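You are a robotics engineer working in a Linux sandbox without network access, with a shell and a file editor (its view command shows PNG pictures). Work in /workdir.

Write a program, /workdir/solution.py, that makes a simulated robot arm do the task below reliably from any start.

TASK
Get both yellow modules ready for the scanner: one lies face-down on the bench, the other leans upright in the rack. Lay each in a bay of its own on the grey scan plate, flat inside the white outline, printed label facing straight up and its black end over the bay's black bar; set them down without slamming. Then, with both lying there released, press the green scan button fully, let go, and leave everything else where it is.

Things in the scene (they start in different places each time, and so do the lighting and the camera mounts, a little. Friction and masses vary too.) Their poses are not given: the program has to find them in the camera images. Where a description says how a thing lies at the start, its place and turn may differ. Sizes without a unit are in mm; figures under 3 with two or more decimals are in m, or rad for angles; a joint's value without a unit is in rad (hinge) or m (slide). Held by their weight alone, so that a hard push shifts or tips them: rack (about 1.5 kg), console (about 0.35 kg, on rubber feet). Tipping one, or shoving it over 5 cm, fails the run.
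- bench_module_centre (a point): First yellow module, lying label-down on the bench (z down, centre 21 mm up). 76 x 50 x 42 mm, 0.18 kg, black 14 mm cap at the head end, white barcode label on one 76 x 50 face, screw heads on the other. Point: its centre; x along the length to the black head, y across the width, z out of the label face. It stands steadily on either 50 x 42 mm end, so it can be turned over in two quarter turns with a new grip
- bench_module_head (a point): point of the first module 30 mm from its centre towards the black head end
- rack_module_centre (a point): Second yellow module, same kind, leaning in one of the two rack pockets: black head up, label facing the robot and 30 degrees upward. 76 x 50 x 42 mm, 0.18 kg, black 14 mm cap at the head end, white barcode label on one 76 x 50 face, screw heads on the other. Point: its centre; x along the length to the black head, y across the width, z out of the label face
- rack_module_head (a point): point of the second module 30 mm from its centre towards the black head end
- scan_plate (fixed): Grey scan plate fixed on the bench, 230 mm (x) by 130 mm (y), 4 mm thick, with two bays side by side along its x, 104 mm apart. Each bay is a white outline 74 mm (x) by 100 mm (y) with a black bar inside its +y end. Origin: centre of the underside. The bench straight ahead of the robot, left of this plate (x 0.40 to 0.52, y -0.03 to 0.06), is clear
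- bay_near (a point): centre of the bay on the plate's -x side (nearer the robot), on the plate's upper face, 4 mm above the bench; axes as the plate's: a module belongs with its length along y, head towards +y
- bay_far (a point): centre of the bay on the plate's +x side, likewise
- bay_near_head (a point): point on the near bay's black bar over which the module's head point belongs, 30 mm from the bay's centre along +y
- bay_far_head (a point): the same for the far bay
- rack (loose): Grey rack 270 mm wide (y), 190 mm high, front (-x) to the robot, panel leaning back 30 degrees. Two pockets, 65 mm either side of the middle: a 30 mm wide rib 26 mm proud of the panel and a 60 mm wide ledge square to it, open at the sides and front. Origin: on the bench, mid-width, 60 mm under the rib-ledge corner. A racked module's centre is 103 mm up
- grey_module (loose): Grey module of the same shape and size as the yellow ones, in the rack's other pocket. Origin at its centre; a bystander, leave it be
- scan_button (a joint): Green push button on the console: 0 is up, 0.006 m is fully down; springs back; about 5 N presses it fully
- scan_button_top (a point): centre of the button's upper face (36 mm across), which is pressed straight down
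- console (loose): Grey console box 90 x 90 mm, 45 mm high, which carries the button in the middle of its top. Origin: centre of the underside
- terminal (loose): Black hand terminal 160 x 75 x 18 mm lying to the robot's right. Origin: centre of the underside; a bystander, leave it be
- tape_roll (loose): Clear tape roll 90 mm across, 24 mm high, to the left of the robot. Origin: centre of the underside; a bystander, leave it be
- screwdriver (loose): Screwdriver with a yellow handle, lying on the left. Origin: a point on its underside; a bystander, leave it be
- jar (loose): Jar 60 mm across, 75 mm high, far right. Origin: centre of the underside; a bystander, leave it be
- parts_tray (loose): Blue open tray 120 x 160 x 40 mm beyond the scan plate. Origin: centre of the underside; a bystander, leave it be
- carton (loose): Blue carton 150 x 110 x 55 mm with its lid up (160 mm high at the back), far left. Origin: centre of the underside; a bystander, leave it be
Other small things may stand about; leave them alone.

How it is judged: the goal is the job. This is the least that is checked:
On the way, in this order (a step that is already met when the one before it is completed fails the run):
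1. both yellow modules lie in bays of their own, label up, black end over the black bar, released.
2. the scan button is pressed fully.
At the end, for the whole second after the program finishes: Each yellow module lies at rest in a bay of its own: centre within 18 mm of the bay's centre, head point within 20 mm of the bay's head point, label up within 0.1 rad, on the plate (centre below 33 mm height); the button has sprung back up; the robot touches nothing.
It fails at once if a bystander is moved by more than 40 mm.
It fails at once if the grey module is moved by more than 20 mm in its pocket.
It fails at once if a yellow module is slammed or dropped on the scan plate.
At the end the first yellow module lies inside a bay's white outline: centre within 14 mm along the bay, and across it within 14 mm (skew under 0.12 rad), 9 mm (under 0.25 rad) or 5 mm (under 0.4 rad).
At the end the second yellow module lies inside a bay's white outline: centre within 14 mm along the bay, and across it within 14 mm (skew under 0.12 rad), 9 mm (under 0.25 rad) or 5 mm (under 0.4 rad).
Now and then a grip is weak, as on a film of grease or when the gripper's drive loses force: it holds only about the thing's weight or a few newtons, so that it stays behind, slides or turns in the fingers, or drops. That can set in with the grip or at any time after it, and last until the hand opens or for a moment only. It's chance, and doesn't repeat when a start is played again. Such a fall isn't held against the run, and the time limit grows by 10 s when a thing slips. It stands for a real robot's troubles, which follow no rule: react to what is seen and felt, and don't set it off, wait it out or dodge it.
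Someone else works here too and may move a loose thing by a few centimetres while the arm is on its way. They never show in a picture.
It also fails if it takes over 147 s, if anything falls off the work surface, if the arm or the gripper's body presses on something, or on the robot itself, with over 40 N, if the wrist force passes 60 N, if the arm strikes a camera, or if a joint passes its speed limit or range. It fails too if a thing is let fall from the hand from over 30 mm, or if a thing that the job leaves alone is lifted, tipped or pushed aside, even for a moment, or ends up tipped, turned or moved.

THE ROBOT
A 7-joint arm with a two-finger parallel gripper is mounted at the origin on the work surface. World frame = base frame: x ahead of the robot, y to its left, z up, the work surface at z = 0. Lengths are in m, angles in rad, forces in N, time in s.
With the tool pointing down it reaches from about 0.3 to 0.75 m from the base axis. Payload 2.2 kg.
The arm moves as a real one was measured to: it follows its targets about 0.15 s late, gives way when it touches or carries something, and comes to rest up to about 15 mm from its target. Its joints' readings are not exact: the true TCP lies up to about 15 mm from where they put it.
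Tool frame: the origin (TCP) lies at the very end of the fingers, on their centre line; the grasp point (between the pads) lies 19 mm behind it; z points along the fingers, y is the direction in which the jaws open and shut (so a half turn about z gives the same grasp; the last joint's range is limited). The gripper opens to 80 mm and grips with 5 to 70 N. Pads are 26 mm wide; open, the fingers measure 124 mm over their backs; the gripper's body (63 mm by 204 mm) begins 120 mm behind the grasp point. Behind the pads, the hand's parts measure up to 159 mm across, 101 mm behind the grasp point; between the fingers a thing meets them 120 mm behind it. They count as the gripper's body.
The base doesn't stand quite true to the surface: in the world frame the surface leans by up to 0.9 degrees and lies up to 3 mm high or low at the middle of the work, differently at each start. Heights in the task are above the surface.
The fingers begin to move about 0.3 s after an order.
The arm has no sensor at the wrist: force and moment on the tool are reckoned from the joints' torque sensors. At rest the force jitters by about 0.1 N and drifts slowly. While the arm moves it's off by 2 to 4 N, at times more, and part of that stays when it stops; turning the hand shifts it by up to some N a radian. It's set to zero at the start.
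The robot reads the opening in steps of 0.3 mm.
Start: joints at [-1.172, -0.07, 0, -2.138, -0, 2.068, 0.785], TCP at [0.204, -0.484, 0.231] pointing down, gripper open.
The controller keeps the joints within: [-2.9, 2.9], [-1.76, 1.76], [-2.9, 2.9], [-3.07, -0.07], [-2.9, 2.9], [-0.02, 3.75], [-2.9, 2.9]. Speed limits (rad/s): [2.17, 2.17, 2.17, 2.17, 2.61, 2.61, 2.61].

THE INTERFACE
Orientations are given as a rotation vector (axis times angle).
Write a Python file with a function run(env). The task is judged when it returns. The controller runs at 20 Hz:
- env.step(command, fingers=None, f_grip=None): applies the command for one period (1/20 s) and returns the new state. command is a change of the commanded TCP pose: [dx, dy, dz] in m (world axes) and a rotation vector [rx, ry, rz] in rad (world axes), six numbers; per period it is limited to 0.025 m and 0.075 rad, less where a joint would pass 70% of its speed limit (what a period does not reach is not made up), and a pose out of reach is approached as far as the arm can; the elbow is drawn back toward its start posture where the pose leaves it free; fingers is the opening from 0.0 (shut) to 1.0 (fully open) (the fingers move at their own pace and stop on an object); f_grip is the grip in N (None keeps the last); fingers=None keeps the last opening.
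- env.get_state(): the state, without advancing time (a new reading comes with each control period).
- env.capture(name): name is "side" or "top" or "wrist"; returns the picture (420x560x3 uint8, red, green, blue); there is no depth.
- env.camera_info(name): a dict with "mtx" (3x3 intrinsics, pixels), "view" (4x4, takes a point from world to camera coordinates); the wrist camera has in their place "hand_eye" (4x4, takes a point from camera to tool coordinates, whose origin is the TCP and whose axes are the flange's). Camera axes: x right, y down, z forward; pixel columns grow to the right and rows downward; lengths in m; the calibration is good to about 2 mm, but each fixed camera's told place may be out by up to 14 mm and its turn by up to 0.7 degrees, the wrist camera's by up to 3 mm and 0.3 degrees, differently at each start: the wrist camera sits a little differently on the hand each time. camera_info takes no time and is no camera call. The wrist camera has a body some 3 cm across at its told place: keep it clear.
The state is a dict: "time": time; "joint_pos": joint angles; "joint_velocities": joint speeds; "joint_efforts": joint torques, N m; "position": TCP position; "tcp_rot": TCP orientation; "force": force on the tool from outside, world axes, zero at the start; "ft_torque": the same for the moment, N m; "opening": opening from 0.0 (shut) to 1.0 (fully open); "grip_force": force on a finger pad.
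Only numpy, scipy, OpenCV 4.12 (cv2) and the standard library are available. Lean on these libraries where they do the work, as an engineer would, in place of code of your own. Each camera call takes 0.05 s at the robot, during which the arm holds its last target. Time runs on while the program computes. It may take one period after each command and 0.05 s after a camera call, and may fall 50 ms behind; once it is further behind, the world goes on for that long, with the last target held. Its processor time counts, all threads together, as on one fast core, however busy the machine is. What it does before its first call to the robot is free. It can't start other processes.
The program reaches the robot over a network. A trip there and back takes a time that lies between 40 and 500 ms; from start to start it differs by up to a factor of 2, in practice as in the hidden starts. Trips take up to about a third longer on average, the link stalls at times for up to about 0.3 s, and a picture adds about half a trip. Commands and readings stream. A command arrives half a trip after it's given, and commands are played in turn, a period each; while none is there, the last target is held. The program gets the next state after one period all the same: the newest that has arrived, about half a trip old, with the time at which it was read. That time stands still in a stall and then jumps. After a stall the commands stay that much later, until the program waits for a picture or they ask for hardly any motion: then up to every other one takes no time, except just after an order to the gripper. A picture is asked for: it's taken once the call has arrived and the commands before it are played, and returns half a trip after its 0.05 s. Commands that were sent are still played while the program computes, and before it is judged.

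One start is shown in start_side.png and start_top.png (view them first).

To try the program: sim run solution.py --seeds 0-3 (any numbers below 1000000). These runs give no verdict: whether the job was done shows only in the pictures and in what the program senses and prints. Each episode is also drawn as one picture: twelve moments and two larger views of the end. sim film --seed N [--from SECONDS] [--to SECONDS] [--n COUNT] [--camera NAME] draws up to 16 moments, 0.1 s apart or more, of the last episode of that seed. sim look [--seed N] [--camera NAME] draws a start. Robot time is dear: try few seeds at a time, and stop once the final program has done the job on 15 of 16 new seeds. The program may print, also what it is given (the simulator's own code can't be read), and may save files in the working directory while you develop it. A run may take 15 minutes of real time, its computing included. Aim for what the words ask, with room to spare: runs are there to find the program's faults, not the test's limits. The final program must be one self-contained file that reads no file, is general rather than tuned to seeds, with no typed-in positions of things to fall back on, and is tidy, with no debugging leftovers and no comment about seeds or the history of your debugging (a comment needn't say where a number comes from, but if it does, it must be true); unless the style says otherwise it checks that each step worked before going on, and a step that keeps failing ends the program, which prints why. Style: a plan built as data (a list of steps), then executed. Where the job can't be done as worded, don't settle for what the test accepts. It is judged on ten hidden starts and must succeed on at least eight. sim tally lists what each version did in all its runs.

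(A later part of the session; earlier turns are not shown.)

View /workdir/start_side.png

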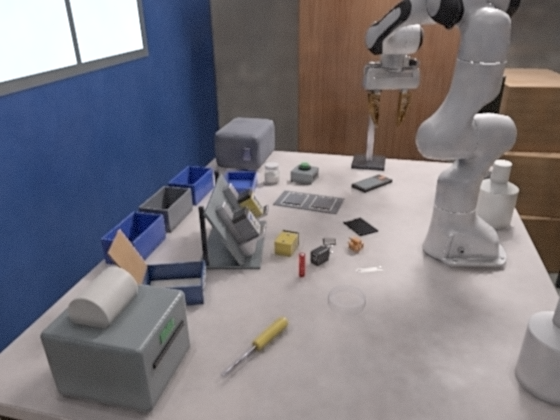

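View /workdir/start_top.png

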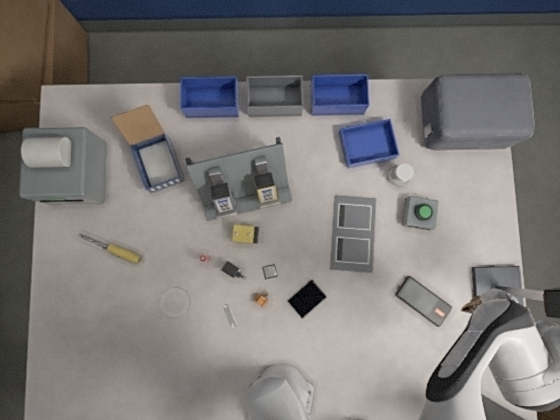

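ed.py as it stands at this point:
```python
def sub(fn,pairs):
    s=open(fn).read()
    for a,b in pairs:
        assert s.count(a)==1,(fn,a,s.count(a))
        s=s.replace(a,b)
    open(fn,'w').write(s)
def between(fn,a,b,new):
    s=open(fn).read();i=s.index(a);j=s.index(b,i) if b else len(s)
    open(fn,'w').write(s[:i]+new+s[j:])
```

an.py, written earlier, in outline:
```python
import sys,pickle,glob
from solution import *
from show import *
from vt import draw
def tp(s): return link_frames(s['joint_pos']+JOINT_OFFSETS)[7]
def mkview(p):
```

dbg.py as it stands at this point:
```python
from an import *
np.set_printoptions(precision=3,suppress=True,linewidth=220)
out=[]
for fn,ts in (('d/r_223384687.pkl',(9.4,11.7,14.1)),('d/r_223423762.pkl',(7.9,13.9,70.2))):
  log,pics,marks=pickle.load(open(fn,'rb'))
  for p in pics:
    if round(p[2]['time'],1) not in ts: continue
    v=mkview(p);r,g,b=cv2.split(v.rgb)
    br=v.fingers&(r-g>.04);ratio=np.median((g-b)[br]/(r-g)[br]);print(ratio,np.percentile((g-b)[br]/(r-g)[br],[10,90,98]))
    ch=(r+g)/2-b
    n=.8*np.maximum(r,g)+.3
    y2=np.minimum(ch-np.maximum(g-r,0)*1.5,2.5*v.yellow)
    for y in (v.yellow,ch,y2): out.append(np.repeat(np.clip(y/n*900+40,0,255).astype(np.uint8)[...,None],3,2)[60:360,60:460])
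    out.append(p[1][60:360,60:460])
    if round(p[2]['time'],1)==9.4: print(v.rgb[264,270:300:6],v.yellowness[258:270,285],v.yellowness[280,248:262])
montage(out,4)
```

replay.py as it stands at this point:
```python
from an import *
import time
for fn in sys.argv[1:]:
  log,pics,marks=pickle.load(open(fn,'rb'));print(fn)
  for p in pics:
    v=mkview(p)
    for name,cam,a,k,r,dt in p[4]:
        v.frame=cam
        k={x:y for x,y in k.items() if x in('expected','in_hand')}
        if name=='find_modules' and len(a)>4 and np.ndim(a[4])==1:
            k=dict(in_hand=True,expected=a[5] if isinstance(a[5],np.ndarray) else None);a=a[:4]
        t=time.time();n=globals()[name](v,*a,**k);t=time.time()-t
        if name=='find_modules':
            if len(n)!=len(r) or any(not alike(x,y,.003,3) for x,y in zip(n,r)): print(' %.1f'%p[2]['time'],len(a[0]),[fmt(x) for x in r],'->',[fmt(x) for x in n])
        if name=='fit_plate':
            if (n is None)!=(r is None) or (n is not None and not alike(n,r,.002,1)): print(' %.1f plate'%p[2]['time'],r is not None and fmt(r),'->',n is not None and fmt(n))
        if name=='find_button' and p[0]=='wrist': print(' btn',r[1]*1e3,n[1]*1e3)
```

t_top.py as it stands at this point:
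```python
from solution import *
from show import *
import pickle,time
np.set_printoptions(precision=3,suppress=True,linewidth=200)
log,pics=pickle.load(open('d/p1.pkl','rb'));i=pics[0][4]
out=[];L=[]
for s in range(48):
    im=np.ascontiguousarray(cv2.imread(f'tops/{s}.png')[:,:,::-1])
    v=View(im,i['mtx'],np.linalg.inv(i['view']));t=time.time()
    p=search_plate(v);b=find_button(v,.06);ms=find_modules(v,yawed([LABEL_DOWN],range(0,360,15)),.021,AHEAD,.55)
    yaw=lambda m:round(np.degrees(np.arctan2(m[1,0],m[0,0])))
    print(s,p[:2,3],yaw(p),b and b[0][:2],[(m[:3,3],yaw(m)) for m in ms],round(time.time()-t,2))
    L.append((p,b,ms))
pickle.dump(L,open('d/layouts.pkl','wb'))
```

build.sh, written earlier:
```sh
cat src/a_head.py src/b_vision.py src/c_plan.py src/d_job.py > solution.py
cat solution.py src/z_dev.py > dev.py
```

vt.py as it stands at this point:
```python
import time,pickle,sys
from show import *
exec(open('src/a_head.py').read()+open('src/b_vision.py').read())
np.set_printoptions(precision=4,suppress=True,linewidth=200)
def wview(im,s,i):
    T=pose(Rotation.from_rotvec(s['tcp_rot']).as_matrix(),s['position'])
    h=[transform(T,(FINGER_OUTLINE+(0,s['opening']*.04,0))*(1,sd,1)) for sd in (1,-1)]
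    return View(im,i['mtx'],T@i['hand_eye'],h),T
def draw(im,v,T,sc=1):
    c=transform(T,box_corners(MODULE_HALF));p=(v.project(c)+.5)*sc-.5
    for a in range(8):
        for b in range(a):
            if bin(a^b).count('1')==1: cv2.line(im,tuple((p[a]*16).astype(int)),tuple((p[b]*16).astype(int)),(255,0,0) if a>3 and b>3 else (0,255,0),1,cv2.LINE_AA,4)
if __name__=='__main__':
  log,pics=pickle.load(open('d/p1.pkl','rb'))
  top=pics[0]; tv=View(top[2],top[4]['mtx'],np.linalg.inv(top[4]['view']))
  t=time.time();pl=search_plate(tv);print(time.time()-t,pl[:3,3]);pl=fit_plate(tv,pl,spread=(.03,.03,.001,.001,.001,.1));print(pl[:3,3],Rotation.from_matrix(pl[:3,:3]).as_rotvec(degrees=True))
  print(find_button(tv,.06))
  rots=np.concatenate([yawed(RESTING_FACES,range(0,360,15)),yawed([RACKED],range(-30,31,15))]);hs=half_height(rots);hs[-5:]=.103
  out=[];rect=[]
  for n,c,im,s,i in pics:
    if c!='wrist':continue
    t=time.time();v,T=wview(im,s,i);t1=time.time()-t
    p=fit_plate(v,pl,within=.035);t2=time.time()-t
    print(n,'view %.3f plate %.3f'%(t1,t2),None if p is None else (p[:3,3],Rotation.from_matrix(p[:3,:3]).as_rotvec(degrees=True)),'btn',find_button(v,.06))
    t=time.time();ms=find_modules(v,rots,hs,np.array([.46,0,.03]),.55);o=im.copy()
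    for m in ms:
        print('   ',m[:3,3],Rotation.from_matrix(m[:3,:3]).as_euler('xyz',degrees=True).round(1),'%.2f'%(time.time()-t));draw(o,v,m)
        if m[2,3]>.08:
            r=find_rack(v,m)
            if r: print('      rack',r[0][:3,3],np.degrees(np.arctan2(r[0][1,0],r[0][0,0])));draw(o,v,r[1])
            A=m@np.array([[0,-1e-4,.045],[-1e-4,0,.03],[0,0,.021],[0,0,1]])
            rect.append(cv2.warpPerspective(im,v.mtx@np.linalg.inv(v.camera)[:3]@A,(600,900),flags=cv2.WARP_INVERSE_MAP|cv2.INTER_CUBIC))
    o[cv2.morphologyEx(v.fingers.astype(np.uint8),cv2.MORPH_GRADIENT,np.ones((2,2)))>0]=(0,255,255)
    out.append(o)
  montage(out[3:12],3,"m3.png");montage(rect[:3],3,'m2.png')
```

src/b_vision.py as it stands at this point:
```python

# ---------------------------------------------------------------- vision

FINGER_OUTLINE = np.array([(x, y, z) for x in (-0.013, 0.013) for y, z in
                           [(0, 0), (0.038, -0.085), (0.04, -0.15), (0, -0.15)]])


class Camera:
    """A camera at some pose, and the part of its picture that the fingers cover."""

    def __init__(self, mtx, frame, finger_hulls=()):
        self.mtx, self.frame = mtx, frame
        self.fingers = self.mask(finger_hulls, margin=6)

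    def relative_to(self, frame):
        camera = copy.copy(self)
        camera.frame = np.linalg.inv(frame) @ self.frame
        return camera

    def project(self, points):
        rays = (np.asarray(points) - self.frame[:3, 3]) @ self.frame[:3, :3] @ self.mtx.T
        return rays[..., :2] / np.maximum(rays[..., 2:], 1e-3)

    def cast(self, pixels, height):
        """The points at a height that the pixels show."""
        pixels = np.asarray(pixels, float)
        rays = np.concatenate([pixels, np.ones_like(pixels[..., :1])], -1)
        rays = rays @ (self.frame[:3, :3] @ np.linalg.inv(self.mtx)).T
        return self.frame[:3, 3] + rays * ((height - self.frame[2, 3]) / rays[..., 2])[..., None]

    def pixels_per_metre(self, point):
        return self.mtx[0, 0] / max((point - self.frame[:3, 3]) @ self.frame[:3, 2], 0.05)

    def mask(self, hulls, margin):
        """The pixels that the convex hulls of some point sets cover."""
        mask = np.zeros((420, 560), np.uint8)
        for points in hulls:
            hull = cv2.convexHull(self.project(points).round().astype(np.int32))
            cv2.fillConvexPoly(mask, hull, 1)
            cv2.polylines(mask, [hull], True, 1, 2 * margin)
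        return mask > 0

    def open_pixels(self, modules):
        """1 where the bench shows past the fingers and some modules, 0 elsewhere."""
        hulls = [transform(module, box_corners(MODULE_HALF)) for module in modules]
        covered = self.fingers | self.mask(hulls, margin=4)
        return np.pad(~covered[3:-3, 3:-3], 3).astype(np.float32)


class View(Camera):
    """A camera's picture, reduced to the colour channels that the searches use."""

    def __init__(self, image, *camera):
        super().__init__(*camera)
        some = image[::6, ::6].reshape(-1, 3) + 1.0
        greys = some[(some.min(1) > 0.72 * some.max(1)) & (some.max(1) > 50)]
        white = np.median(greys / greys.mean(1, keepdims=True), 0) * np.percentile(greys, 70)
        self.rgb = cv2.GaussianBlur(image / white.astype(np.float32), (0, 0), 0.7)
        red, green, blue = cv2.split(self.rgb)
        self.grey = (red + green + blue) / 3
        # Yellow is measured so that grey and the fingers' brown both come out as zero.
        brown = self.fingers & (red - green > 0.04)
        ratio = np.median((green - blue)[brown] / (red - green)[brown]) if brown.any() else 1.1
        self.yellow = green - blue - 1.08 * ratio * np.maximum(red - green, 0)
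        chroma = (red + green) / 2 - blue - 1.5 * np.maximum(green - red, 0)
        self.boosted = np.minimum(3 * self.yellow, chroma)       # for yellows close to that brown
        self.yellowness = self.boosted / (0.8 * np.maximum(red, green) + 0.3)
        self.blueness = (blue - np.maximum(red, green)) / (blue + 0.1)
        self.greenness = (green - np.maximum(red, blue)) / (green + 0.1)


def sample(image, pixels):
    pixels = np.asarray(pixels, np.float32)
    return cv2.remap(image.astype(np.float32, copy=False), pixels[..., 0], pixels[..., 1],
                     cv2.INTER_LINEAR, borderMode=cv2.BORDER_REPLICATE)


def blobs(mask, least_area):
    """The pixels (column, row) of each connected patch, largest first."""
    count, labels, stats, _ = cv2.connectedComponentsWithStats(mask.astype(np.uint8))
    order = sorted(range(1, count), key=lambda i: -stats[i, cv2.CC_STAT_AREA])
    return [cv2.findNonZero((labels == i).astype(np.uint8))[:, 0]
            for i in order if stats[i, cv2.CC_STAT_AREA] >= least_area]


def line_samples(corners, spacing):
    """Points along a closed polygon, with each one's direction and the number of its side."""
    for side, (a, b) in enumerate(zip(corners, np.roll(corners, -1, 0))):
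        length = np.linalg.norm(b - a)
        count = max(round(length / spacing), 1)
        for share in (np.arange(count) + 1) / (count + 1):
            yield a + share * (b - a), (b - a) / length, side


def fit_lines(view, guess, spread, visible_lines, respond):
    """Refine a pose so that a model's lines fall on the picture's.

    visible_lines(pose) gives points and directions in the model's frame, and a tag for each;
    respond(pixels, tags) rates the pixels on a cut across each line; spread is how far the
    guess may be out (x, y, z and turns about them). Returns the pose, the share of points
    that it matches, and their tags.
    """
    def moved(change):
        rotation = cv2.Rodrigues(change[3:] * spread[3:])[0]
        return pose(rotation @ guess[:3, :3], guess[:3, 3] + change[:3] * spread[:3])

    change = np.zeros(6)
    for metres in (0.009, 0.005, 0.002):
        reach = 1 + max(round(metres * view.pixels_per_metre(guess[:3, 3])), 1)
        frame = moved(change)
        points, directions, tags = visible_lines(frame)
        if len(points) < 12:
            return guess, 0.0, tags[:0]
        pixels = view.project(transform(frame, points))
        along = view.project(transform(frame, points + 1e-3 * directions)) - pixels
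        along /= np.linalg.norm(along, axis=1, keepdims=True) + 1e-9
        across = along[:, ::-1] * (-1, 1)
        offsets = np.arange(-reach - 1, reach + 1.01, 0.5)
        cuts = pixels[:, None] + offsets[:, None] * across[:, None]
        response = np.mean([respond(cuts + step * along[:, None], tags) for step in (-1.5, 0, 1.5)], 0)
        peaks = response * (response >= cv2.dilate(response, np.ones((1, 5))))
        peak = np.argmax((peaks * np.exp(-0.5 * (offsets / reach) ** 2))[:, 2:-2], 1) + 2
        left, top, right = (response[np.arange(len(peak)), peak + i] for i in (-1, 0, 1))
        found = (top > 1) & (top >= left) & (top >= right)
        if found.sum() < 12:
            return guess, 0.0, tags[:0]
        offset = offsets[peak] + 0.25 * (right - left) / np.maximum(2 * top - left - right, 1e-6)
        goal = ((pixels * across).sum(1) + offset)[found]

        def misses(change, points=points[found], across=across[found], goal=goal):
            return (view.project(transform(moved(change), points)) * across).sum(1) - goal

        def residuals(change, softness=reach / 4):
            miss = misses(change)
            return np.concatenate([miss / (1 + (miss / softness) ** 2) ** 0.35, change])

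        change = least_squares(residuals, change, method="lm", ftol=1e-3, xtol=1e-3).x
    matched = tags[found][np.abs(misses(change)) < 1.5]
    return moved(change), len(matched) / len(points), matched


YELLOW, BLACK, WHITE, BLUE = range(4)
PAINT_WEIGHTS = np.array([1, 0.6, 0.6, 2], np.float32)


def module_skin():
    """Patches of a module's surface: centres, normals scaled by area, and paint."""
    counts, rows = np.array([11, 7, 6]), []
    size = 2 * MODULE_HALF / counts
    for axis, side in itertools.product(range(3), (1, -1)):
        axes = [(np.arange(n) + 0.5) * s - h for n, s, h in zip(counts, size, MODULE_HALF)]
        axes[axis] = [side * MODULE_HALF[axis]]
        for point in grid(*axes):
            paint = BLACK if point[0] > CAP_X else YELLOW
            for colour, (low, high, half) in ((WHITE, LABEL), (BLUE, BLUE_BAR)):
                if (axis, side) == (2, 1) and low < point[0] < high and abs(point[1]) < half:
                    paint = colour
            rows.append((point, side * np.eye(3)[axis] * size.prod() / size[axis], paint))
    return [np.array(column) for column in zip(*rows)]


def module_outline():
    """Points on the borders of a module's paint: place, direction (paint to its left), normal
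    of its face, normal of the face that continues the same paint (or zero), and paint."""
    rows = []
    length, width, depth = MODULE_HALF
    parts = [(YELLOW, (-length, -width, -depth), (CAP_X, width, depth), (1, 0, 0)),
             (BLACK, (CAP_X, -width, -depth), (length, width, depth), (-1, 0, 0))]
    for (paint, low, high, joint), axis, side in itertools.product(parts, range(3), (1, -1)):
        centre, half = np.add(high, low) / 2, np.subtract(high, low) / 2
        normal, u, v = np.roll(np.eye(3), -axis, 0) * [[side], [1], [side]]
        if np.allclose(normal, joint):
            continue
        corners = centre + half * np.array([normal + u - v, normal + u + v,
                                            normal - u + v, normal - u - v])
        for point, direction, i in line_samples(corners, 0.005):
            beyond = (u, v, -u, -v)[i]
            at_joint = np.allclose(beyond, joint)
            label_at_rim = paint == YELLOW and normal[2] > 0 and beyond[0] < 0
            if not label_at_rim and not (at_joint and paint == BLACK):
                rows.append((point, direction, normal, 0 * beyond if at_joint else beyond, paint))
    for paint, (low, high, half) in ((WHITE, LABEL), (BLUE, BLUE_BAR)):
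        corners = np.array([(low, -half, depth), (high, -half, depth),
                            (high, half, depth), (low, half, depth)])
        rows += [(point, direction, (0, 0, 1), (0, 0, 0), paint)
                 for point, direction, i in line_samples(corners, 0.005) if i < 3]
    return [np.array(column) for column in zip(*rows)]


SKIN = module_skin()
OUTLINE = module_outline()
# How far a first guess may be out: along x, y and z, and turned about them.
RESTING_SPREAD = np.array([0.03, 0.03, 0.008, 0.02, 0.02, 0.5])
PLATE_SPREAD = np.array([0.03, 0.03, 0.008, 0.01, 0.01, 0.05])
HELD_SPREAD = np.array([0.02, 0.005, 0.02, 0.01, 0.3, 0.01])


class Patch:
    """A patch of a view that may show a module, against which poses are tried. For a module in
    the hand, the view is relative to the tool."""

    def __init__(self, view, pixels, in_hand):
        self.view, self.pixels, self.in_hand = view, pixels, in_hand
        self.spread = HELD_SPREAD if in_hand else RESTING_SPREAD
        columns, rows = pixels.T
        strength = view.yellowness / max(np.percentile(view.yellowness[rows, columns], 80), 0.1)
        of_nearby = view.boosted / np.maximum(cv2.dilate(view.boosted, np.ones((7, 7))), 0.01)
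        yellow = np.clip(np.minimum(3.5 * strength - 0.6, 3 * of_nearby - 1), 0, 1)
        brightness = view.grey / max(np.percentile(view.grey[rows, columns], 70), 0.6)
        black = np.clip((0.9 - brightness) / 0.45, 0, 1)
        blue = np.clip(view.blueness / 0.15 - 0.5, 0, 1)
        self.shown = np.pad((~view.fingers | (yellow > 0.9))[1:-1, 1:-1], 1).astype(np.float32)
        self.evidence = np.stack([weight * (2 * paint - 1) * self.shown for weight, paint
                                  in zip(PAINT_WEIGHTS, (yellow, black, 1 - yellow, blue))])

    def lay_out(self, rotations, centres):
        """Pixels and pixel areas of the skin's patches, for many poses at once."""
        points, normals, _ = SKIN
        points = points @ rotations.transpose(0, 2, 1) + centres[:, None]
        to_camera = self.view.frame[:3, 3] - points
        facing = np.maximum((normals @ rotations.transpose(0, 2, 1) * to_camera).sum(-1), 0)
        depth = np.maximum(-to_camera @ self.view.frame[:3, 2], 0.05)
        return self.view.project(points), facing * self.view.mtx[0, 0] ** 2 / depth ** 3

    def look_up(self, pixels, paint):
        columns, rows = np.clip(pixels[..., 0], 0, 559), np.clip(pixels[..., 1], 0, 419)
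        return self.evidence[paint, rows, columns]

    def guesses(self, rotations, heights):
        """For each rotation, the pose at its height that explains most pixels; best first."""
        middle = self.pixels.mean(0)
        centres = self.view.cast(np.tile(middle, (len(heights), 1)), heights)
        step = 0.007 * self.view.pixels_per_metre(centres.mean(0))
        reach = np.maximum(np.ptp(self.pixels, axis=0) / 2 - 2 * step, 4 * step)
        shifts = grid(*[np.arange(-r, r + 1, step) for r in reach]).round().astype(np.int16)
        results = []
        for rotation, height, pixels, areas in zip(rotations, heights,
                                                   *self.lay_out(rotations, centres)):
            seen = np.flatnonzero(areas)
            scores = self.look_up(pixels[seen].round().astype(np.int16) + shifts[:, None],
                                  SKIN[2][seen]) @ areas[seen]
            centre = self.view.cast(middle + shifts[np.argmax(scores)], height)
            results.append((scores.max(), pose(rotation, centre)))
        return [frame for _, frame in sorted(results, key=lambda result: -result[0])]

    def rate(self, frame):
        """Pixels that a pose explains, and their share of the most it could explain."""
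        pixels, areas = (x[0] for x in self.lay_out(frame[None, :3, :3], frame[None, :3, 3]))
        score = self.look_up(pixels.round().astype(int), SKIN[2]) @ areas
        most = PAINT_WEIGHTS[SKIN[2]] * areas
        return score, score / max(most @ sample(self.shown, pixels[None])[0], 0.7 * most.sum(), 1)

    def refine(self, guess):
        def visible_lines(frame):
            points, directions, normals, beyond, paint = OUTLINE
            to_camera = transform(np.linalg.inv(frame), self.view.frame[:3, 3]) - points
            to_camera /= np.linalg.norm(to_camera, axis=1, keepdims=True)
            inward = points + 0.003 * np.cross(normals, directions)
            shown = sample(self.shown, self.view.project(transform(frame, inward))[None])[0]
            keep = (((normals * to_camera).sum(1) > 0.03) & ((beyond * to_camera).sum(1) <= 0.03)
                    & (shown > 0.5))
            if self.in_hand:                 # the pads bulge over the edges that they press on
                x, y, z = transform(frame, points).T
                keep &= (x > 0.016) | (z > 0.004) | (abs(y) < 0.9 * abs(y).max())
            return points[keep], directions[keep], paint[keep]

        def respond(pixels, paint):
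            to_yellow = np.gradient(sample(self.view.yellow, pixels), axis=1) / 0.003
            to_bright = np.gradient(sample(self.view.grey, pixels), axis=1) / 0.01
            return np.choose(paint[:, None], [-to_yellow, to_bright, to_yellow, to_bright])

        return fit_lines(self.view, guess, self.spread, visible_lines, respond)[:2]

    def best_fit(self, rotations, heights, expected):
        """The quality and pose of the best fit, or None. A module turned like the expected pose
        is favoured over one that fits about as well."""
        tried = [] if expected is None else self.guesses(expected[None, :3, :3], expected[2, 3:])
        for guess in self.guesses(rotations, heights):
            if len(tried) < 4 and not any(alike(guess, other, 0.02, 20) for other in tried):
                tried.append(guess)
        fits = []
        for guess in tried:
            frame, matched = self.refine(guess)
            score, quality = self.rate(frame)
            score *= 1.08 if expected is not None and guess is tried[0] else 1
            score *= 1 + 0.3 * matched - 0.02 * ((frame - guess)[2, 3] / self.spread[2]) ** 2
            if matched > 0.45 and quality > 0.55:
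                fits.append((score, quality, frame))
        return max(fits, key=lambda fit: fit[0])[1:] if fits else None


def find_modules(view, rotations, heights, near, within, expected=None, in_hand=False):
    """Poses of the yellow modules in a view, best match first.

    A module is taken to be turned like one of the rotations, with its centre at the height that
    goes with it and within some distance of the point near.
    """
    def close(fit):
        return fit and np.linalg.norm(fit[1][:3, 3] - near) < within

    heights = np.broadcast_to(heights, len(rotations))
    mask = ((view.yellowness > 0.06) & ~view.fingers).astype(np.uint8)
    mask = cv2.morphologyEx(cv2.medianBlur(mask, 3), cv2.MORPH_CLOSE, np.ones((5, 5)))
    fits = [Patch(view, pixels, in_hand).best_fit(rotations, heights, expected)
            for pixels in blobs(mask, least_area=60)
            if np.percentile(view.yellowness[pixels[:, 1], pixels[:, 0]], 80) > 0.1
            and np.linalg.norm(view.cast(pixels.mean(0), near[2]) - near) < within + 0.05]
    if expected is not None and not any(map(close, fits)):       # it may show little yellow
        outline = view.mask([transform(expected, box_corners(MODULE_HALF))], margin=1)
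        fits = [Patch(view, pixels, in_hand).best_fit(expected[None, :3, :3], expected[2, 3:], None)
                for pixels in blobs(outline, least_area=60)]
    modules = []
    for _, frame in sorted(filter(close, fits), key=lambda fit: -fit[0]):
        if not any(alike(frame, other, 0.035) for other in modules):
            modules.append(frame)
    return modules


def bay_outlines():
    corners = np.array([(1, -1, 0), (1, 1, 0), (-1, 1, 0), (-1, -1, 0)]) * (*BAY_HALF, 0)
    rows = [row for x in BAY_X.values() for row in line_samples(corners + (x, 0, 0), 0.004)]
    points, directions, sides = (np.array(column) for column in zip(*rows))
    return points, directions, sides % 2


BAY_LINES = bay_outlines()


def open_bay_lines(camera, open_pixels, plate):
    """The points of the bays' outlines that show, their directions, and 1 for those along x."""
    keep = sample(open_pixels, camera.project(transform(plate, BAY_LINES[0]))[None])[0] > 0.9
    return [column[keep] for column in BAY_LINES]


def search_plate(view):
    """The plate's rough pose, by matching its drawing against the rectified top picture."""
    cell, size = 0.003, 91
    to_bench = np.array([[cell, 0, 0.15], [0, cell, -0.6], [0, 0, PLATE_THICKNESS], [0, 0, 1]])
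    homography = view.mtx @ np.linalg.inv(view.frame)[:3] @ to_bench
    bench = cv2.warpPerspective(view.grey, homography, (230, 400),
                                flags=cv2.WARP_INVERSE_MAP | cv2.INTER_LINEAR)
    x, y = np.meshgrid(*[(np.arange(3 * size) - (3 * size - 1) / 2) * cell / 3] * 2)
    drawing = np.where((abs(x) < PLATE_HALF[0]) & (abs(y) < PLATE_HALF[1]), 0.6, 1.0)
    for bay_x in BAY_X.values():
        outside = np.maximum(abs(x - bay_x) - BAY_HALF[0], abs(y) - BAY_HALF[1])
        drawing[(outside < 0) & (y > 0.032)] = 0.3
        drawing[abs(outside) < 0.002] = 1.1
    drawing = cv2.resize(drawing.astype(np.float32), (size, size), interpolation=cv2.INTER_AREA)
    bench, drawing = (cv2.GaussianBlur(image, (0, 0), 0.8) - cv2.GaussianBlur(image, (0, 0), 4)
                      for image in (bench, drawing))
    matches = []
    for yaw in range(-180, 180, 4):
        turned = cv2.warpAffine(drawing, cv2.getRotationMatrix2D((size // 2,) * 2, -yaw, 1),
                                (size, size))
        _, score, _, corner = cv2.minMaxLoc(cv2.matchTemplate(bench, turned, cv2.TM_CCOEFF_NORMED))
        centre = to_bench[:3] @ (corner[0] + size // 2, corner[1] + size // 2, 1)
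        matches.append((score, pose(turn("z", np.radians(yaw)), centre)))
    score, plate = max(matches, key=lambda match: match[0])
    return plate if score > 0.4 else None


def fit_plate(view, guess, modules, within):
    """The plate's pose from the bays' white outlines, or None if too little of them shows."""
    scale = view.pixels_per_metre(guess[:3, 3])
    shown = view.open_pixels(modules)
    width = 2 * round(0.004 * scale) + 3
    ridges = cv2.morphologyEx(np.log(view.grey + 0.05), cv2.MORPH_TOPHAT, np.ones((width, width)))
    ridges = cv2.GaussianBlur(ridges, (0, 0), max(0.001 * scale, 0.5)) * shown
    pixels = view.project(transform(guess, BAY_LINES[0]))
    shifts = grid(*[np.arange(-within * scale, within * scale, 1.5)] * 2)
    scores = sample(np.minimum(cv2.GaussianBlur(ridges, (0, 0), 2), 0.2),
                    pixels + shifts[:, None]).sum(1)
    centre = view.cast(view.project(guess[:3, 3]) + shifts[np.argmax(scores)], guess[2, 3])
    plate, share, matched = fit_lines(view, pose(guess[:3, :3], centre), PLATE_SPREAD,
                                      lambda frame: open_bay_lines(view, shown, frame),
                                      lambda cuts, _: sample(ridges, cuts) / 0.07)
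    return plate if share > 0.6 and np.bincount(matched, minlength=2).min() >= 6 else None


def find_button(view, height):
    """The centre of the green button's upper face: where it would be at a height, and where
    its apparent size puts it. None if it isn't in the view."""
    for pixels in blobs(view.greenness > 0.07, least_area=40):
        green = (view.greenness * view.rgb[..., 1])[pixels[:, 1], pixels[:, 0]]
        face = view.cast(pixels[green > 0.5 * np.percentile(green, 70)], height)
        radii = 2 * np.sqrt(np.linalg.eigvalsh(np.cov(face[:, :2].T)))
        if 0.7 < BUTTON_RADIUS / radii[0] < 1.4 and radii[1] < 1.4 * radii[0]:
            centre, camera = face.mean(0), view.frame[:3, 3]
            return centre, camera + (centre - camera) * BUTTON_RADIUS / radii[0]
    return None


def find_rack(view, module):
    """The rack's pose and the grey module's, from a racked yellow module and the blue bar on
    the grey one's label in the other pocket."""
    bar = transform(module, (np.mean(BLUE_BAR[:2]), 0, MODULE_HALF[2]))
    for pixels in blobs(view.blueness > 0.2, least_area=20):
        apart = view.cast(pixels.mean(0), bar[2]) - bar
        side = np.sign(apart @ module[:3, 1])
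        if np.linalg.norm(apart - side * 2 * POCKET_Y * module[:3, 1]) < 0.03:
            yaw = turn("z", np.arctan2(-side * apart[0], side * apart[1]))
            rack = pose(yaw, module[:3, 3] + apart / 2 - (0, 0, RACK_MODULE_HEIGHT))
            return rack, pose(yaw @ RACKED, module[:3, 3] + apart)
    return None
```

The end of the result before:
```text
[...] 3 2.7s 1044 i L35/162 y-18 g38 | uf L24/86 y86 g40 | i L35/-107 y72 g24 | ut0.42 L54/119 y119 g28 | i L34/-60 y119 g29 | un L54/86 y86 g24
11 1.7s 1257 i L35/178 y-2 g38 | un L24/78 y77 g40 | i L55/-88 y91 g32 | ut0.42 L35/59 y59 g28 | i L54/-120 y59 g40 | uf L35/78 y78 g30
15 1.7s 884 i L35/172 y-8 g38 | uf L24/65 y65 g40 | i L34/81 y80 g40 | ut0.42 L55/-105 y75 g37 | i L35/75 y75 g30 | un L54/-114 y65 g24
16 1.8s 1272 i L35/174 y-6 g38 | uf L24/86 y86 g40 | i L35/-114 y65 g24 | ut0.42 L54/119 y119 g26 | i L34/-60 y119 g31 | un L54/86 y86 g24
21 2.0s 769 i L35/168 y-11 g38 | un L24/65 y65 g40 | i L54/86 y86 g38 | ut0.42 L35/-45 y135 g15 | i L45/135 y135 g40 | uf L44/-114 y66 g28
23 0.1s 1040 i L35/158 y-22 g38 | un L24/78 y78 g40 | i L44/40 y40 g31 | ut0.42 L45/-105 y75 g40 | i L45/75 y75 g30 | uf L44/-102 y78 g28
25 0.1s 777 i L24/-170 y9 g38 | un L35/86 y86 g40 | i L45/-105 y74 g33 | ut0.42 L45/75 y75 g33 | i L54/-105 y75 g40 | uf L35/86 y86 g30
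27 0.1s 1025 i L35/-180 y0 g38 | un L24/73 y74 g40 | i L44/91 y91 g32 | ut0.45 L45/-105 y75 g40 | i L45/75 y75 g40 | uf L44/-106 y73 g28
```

```bash
cd /workdir; python3 - <<'E'
from ed import *
sub('src/b_vision.py',[("0.01, 0.3, 0.01])","0.01, 0.05, 0.01])"),("alike(guess, other, 0.02, 20)","alike(guess, other, 0.02, 17)")])
E
sh build.sh; cat > dbg.py <<'E'
from an import *
log,pics,marks=pickle.load(open('old/r_223624362.pkl','rb'));out=[]
for p in pics:
    if round(p[2]['time'],1) not in(56.5,60.7,63.6):continue
    v=mkview(p);name,cam,a,k,r,dt=p[4][0];v.frame=cam
    e=pose(Rotation.from_euler('yxz',[-90,0,134.5],degrees=True).as_matrix(),(.426,.003,.0362))
    px=blobs(v.mask([transform(e,box_corners(MODULE_HALF))],1),60)[0]
    P=Patch(v,px,False);g=P.guesses(e[None,:3,:3],e[2,3:])[0];f,m=P.refine(g);print(fmt(g),P.rate(g),fmt(f),m,P.rate(f))
    o=cv2.resize(p[1],None,fx=3,fy=3);draw(o,v,f,3);x,y=(3*v.project(e[:3,3])).astype(int)
    out.append(o[y-200:y+200,x-200:x+200])
    out.append(cv2.resize(np.clip(P.evidence[[0,1,3]].transpose(1,2,0)*120+128,0,255).astype(np.uint8),None,fx=3,fy=3)[y-200:y+200,x-200:x+200])
montage(out,4)
E
python3 dbg.py
```

View /workdir/m.png

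```text
[415.9 -11.8  36.2] [-90.    0.  134.5] (np.float64(2396.4577794963707), np.float64(0.819885183815152)) [419.7 -12.3  40.2] [-89.2  -0.  134.6] 0.25 (np.float64(2592.2159578787678), np.float64(0.8262873730026175))
[422.9 -18.4  36.2] [-90.    0.  134.5] (np.float64(1128.080403877482), np.float64(0.8332544219391389)) [425.  -15.4  38.7] [-88.4  -0.9 133.3] 0.9054054054054054 (np.float64(1324.2942526316924), np.float64(0.9510181586492735))
[416.8 -13.6  36.2] [-90.    0.  134.5] (np.float64(-47.3767336116656), np.float64(-0.011923951772616055)) [420.9  -8.6  36.1] [-89.8  -2.3 132.9] 0.7162162162162162 (np.float64(106.72735536920575), np.float64(0.028303734056996276))
```

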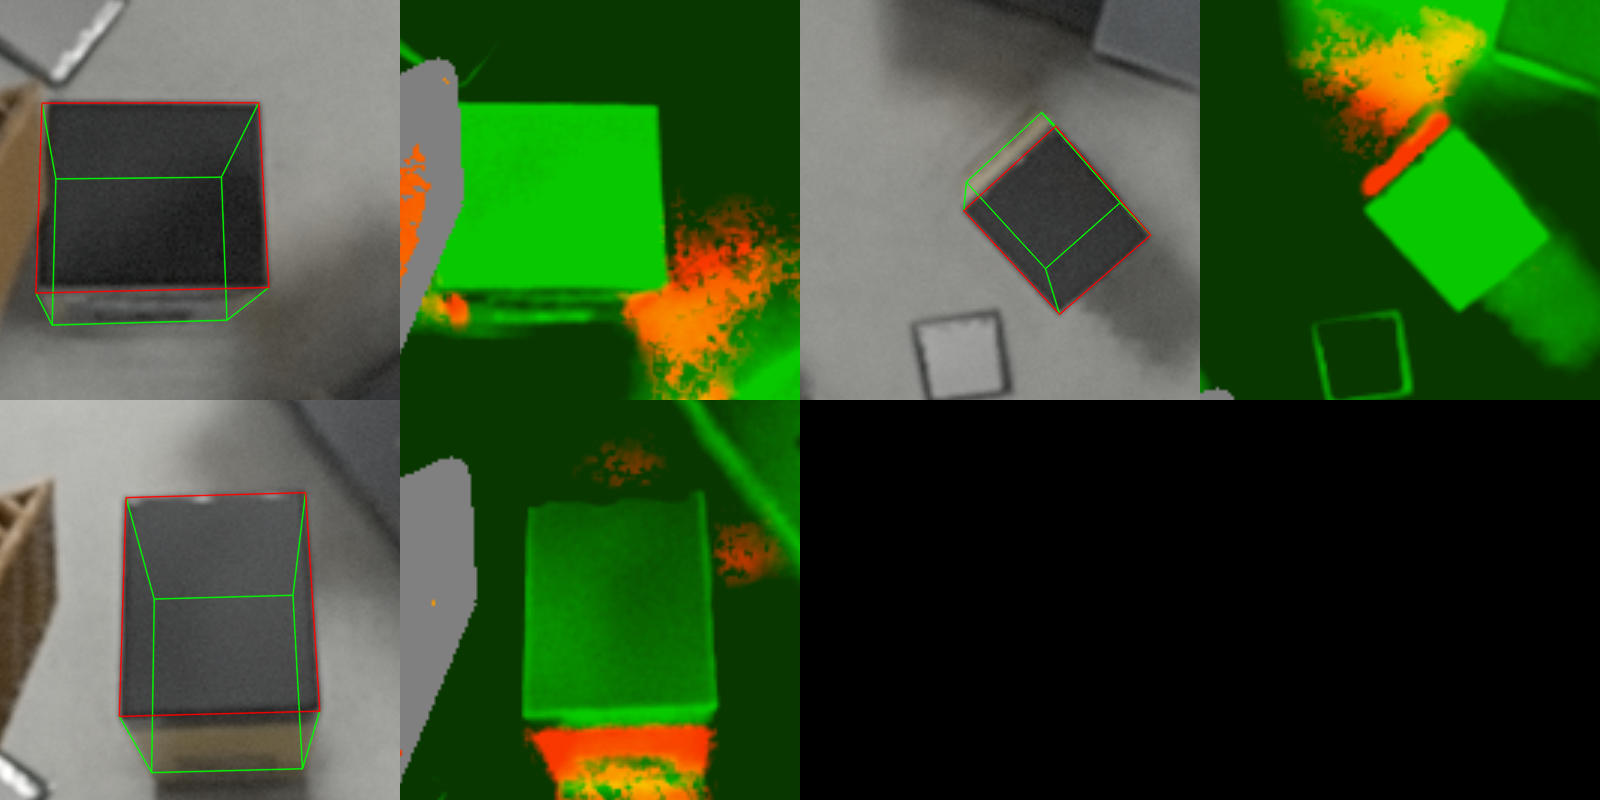

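```bash
cd /workdir; python3 - <<'E'
from ed import *
sub('src/b_vision.py',[("70), 0.6)","70), 0.8)"),
("""            keep = (((normals * to_camera).sum(1) > 0.03) & ((beyond * to_camera).sum(1) <= 0.03)
                    & (shown > 0.5))
""","""            facing = (normals * to_camera).sum(1) > np.where(paint < WHITE, 0.03, 0.3)
            end_on = abs((directions * to_camera).sum(1)) > 0.95
            keep = facing & ((beyond * to_camera).sum(1) <= 0.03) & ~end_on & (shown > 0.5)
""")])
E
sh build.sh; python3 dbg.py; python3 replay.py old/r_*.pkl | grep -v '^ [0-9.]* 1 \[\]';  python3 t_top.py | awk '{print $1,$(NF-1)}' | tr '\n' ' '; sim run dev.py --seeds 3,5,21,28
```

```text
[415.9 -11.8  36.2] [-90.    0.  134.5] (np.float64(2440.2023162926293), np.float64(0.8348512299099204)) [419.5 -13.   43.5] [-90.   -0.  133.9] 0.6071428571428571 (np.float64(2712.699760774221), np.float64(0.8579859510457308))
[422.9 -18.4  36.2] [-90.    0.  134.5] (np.float64(1128.080403877482), np.float64(0.8332544219391389)) [424.6 -14.5  40.2] [-90.   -0.9 132.7] 1.0 (np.float64(1332.703337173812), np.float64(0.9503256627921854))
[416.8 -13.6  36.2] [-90.    0.  134.5] (np.float64(2193.57397219813), np.float64(0.5520868211082393)) [420.   -9.2  37.3] [-90.2  -1.4 132.9] 0.75 (np.float64(2543.7939346520384), np.float64(0.6558987558314222))
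old/r_222949816.pkl
 56.8 151 [] -> ['[422.1  24.7  36.1] [92.   0.4 77.8]']
 82.7 plate False -> [ 479.  -170.9    4.3] [-0.5 -1.1 13.5]
 btn [ 463.7 -537.2   67.6] [ 464.8 -538.2   74.5]
old/r_223384687.pkl
 9.4 151 [] -> ['[517.4 -55.8 110.5] [-59.6   0.9 -17. ]']
 11.7 151 ['[531.4 265.8  19.2] [-179.8   -0.9   72.8]'] -> ['[531.5 265.5  19.5] [-179.8   -0.9   72.6]', '[518.7 -64.  113.9] [-59.5   0.1 -16.8]']
 14.1 151 [] -> ['[519.5 -65.6 100.6] [-60.2  -1.  -15.8]']
 16.7 151 ['[531.8 264.9  24.5] [179.8  -1.3  73. ]', '[517.8 -64.7 111.9] [-60.1   1.2 -18.6]'] -> ['[517.7 -64.5 112.2] [-60.1   1.2 -18.4]', '[531.7 264.8  24.8] [179.8  -1.3  72.9]']
 20.5 151 [] -> ['[517.8 -55.6 111. ] [-60.2   0.6 -17.1]']
 22.8 151 ['[531.2 267.6  18.1] [-179.9   -0.6   73.7]'] -> ['[531.3 267.5  18.3] [-179.9   -0.7   73.6]', '[518.  -63.5 106.8] [-60.    0.4 -17.7]']
 25.2 151 [] -> ['[519.6 -65.7 101.6] [-60.5  -0.6 -15.8]']
 27.8 151 ['[531.9 264.6  23.9] [179.8  -1.2  72.9]', '[517.6 -64.7 112.1] [-59.7   1.3 -18.8]'] -> ['[517.6 -64.8 112. ] [-59.9   1.2 -18.7]', '[531.9 264.7  23.8] [179.7  -1.2  73. ]']
 31.7 151 [] -> ['[517.9 -55.6 110.8] [-59.7   0.7 -17. ]']
 34.0 151 ['[531.3 266.4  19.7] [-179.9   -0.5   74. ]'] -> ['[518.3 -63.3 106.9] [-60.2   0.9 -17.7]', '[531.1 267.2  18.7] [-179.9   -0.5   74.1]']
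 36.4 151 [] -> ['[520.  -65.5 101.1] [-60.9  -0.5 -16. ]']
 42.7 151 [] -> ['[518.  -55.4 110.4] [-60.3   0.6 -17.2]']
old/r_223423762.pkl
 34.7 36 ['[-2.3  1.3 -0.7] [  9.1   0.1 179.8]'] -> ['[-0.3  1.5 -3.4] [  5.5  -0.1 179.9]']
 btn [ 448.2 -526.7   61.4] [ 449.4 -527.7   69.8]
old/r_223622807.pkl
old/r_223624362.pkl
 42.5 36 ['[-0.4  1.1 -0.7] [ 32.4  -0.1 180. ]'] -> ['[-0.3  1.2 -3.5] [ 35.7  -0.1 179.9]']
 56.5 151 [] -> ['[420.1  -9.   35.7] [-90.3  -3.3 133.4]']
 60.7 151 ['[427.4 -13.4  25.4] [-91.1   1.8  43.1]'] -> []
 63.6 151 [] -> ['[420.2  -9.   37.2] [-89.8   1.8 -47. ]']
old/r_223629156.pkl
 5.5 24 ['[542.4 153.7  24.2] [179.   -0.6 107.5]'] -> ['[540.8 152.3  30. ] [179.2  -0.5 107.1]']
 30.4 36 ['[ 0.9  1.4 -2.5] [-44.3  -0.3 179.8]'] -> ['[ 1.7  2.1 -5.4] [-45.7   0.1 179.4]']
 52.3 36 ['[ 1.   1.5 -1.6] [-147.6    0.5 -179.9]'] -> ['[ 1.   1.6 -4.2] [-144.    -0.1  179.9]']
 btn [ 460.8 -524.3   77.4] [ 460.8 -524.3   77.4]
old/r_223633713.pkl
 0.3 24 ['[465.9 315.7  18.4] [179.9  -0.5 119.4]'] -> ['[463.5 314.1  20.4] [179.9  -0.2 120.6]']
 29.9 36 ['[ 0.3  0.6 -1. ] [-43.5  -0.1 179.7]'] -> ['[ 1.5  0.8 -5.4] [-45.8   0.  179.8]']
 btn [ 570.6 -308.3   74.6] [ 570.6 -308.3   74.6]
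0 -79)] 1 -72)] 2 -88)] 3 -106)] 4 -63)] 5 -86)] 6 -73)] 7 -99)] 8 -87)] 9 -79)] 10 -110)] 11 -88)] 12 -69)] 13 -107)] 14 -66)] 15 -99)] 16 -114)] 17 -108)] 18 -64)] 19 -112)] 20 -68)] 21 -94)] 22 -102)] 23 -140)] 24 -84)] 25 -100)] 26 -83)] 27 -85)] 28 -124)] 29 -60)] 30 -127)] 31 -40)] 32 -98)] 33 -77)] 34 -121)] 35 -91)] 36 -68)] 37 -94)] 38 -59)] 39 -70)] 40 -95)] 41 -109)] 42 -62)] 43 -100)] 44 -99)] 45 -94)] 46 -114)] 47 -81)] seed 3: ran (88.13 s, 5.22 s of it while the program computed)
  peaks (forces smoothed over 0.04 s; joint_speed as a share of its limit): {'wrist_N': 20.2, 'joint_speed': 0.56}; upsets: ['bench_module was moved 25 mm at 25.8 s']
  printed:
      0.0 s  survey_bench
      0.3 s  survey_plate
      2.9 s  survey_rack
      5.3 s  pick rack module
     14.6 s  put rack module -> far bay
     24.0 s  pick bench module
     27.7 s  pick bench module failed: the module lies otherwise than planned
     28.4 s  pick bench module
     38.1 s  put bench module -> turning spot
     48.6 s  pick bench module
     63.2 s  pick bench module failed: the module slid in the fingers, so it was put back
     63.8 s  pick bench module
     67.1 s  pick bench module failed: the module has moved
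     68.2 s  pick bench module
     71.8 s  pick bench module failed: the module has moved
     73.0 s  pick bench module
     86.1 s  pick bench module failed: the module slid in the fingers, so it was put back
    Giving up: 'pick bench module' keeps failing: the module slid in the fingers, so it was put back
    /workdir/d/r_223999800.pkl lag 10
seed 5: ran (72.19 s, 2.72 s of it while the program computed)
  peaks (forces smoothed over 0.04 s; joint_speed as a share of its limit): {'wrist_N': 18.9, 'joint_speed': 0.54}
  printed:
      0.0 s  survey_bench
      0.3 s  survey_plate
      2.9 s  survey_rack
      5.0 s  pick rack module
     12.8 s  put rack module -> near bay
     21.7 s  pick bench module
     30.0 s  put bench module -> turning spot
     40.2 s  pick bench module
     49.3 s  put bench module -> far bay
     59.4 s  inspect
    rack module: in the near bay, +0.6 mm along, -1.7 mm across, -0.003 rad skew
    bench module: in the far bay, +1.6 mm along, +0.8 mm across, +0.005 rad skew
     62.5 s  press
    button: pressed with 18 N, 3 mm down, and let go
     70.2 s  done
    /workdir/d/r_223976654.pkl lag 10
seed 21: ran (76.98 s, 3.99 s of it while the program computed)
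  peaks (forces smoothed over 0.04 s; joint_speed as a share of its limit): {'wrist_N': 21.86, 'joint_speed': 0.62}
  printed:
      0.0 s  survey_bench
      0.4 s  survey_plate
      2.7 s  survey_rack
      5.1 s  pick rack module
     15.1 s  put rack module -> far bay
     24.3 s  pick bench module
     33.7 s  put bench module -> turning spot
     44.1 s  pick bench module
     52.9 s  put bench module -> near bay
     63.0 s  inspect
    rack module: in the far bay, +0.2 mm along, -0.3 mm across, -0.009 rad skew
    bench module: in the near bay, +3.7 mm along, +0.9 mm across, +0.017 rad skew
     66.4 s  press
    button: pressed with 19 N, 5 mm down, and let go
     74.9 s  done
    /workdir/d/r_223984234.pkl lag 12
seed 28: ran (151.64 s, 7.75 s of it while the program computed)
  peaks (forces smoothed over 0.04 s; joint_speed as a share of its limit): {'wrist_N': 26.54, 'joint_speed': 0.62}
  printed:
      0.0 s  survey_bench
      0.6 s  survey_plate
      3.1 s  survey_rack
      5.7 s  pick rack module
     17.2 s  put rack module -> far bay
     27.5 s  pick bench module
     37.4 s  put bench module -> turning spot
     49.2 s  pick bench module
     60.0 s  put bench module -> turning spot
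     70.4 s  pick bench module
     73.8 s  pick bench module failed: the module isn't where it was
     74.5 s  search bench module
     78.5 s  pick bench module
     89.1 s  put bench module -> near bay
    100.4 s  put bench module -> near bay failed: the module isn't lying properly in its bay
    101.2 s  pick bench module
    109.2 s  put bench module -> near bay
    112.2 s  put bench module -> near bay failed: the module slipped out of the fingers
    115.0 s  search bench module
    118.5 s  pick bench module
    128.5 s  put bench module -> near bay
    136.9 s  inspect
    rack module: in the far bay, -0.3 mm along, +0.7 mm across, +0.004 rad skew
    bench module: in the near bay, -0.7 mm along, -3.7 mm across, +0.010 rad skew
    140.3 s  press
    button: pressed with 21 N, 5 mm down, and let go
    149.2 s  done
    /workdir/d/r_224070454.pkl lag 14
seed 3 drawn, picture: /workdir/pics/film_13_3.png
seed 5 drawn, picture: /workdir/pics/film_13_5.png
seed 21 drawn, picture: /workdir/pics/film_13_21.png
seed 28 drawn, picture: /workdir/pics/film_13_28.png
4 run
```

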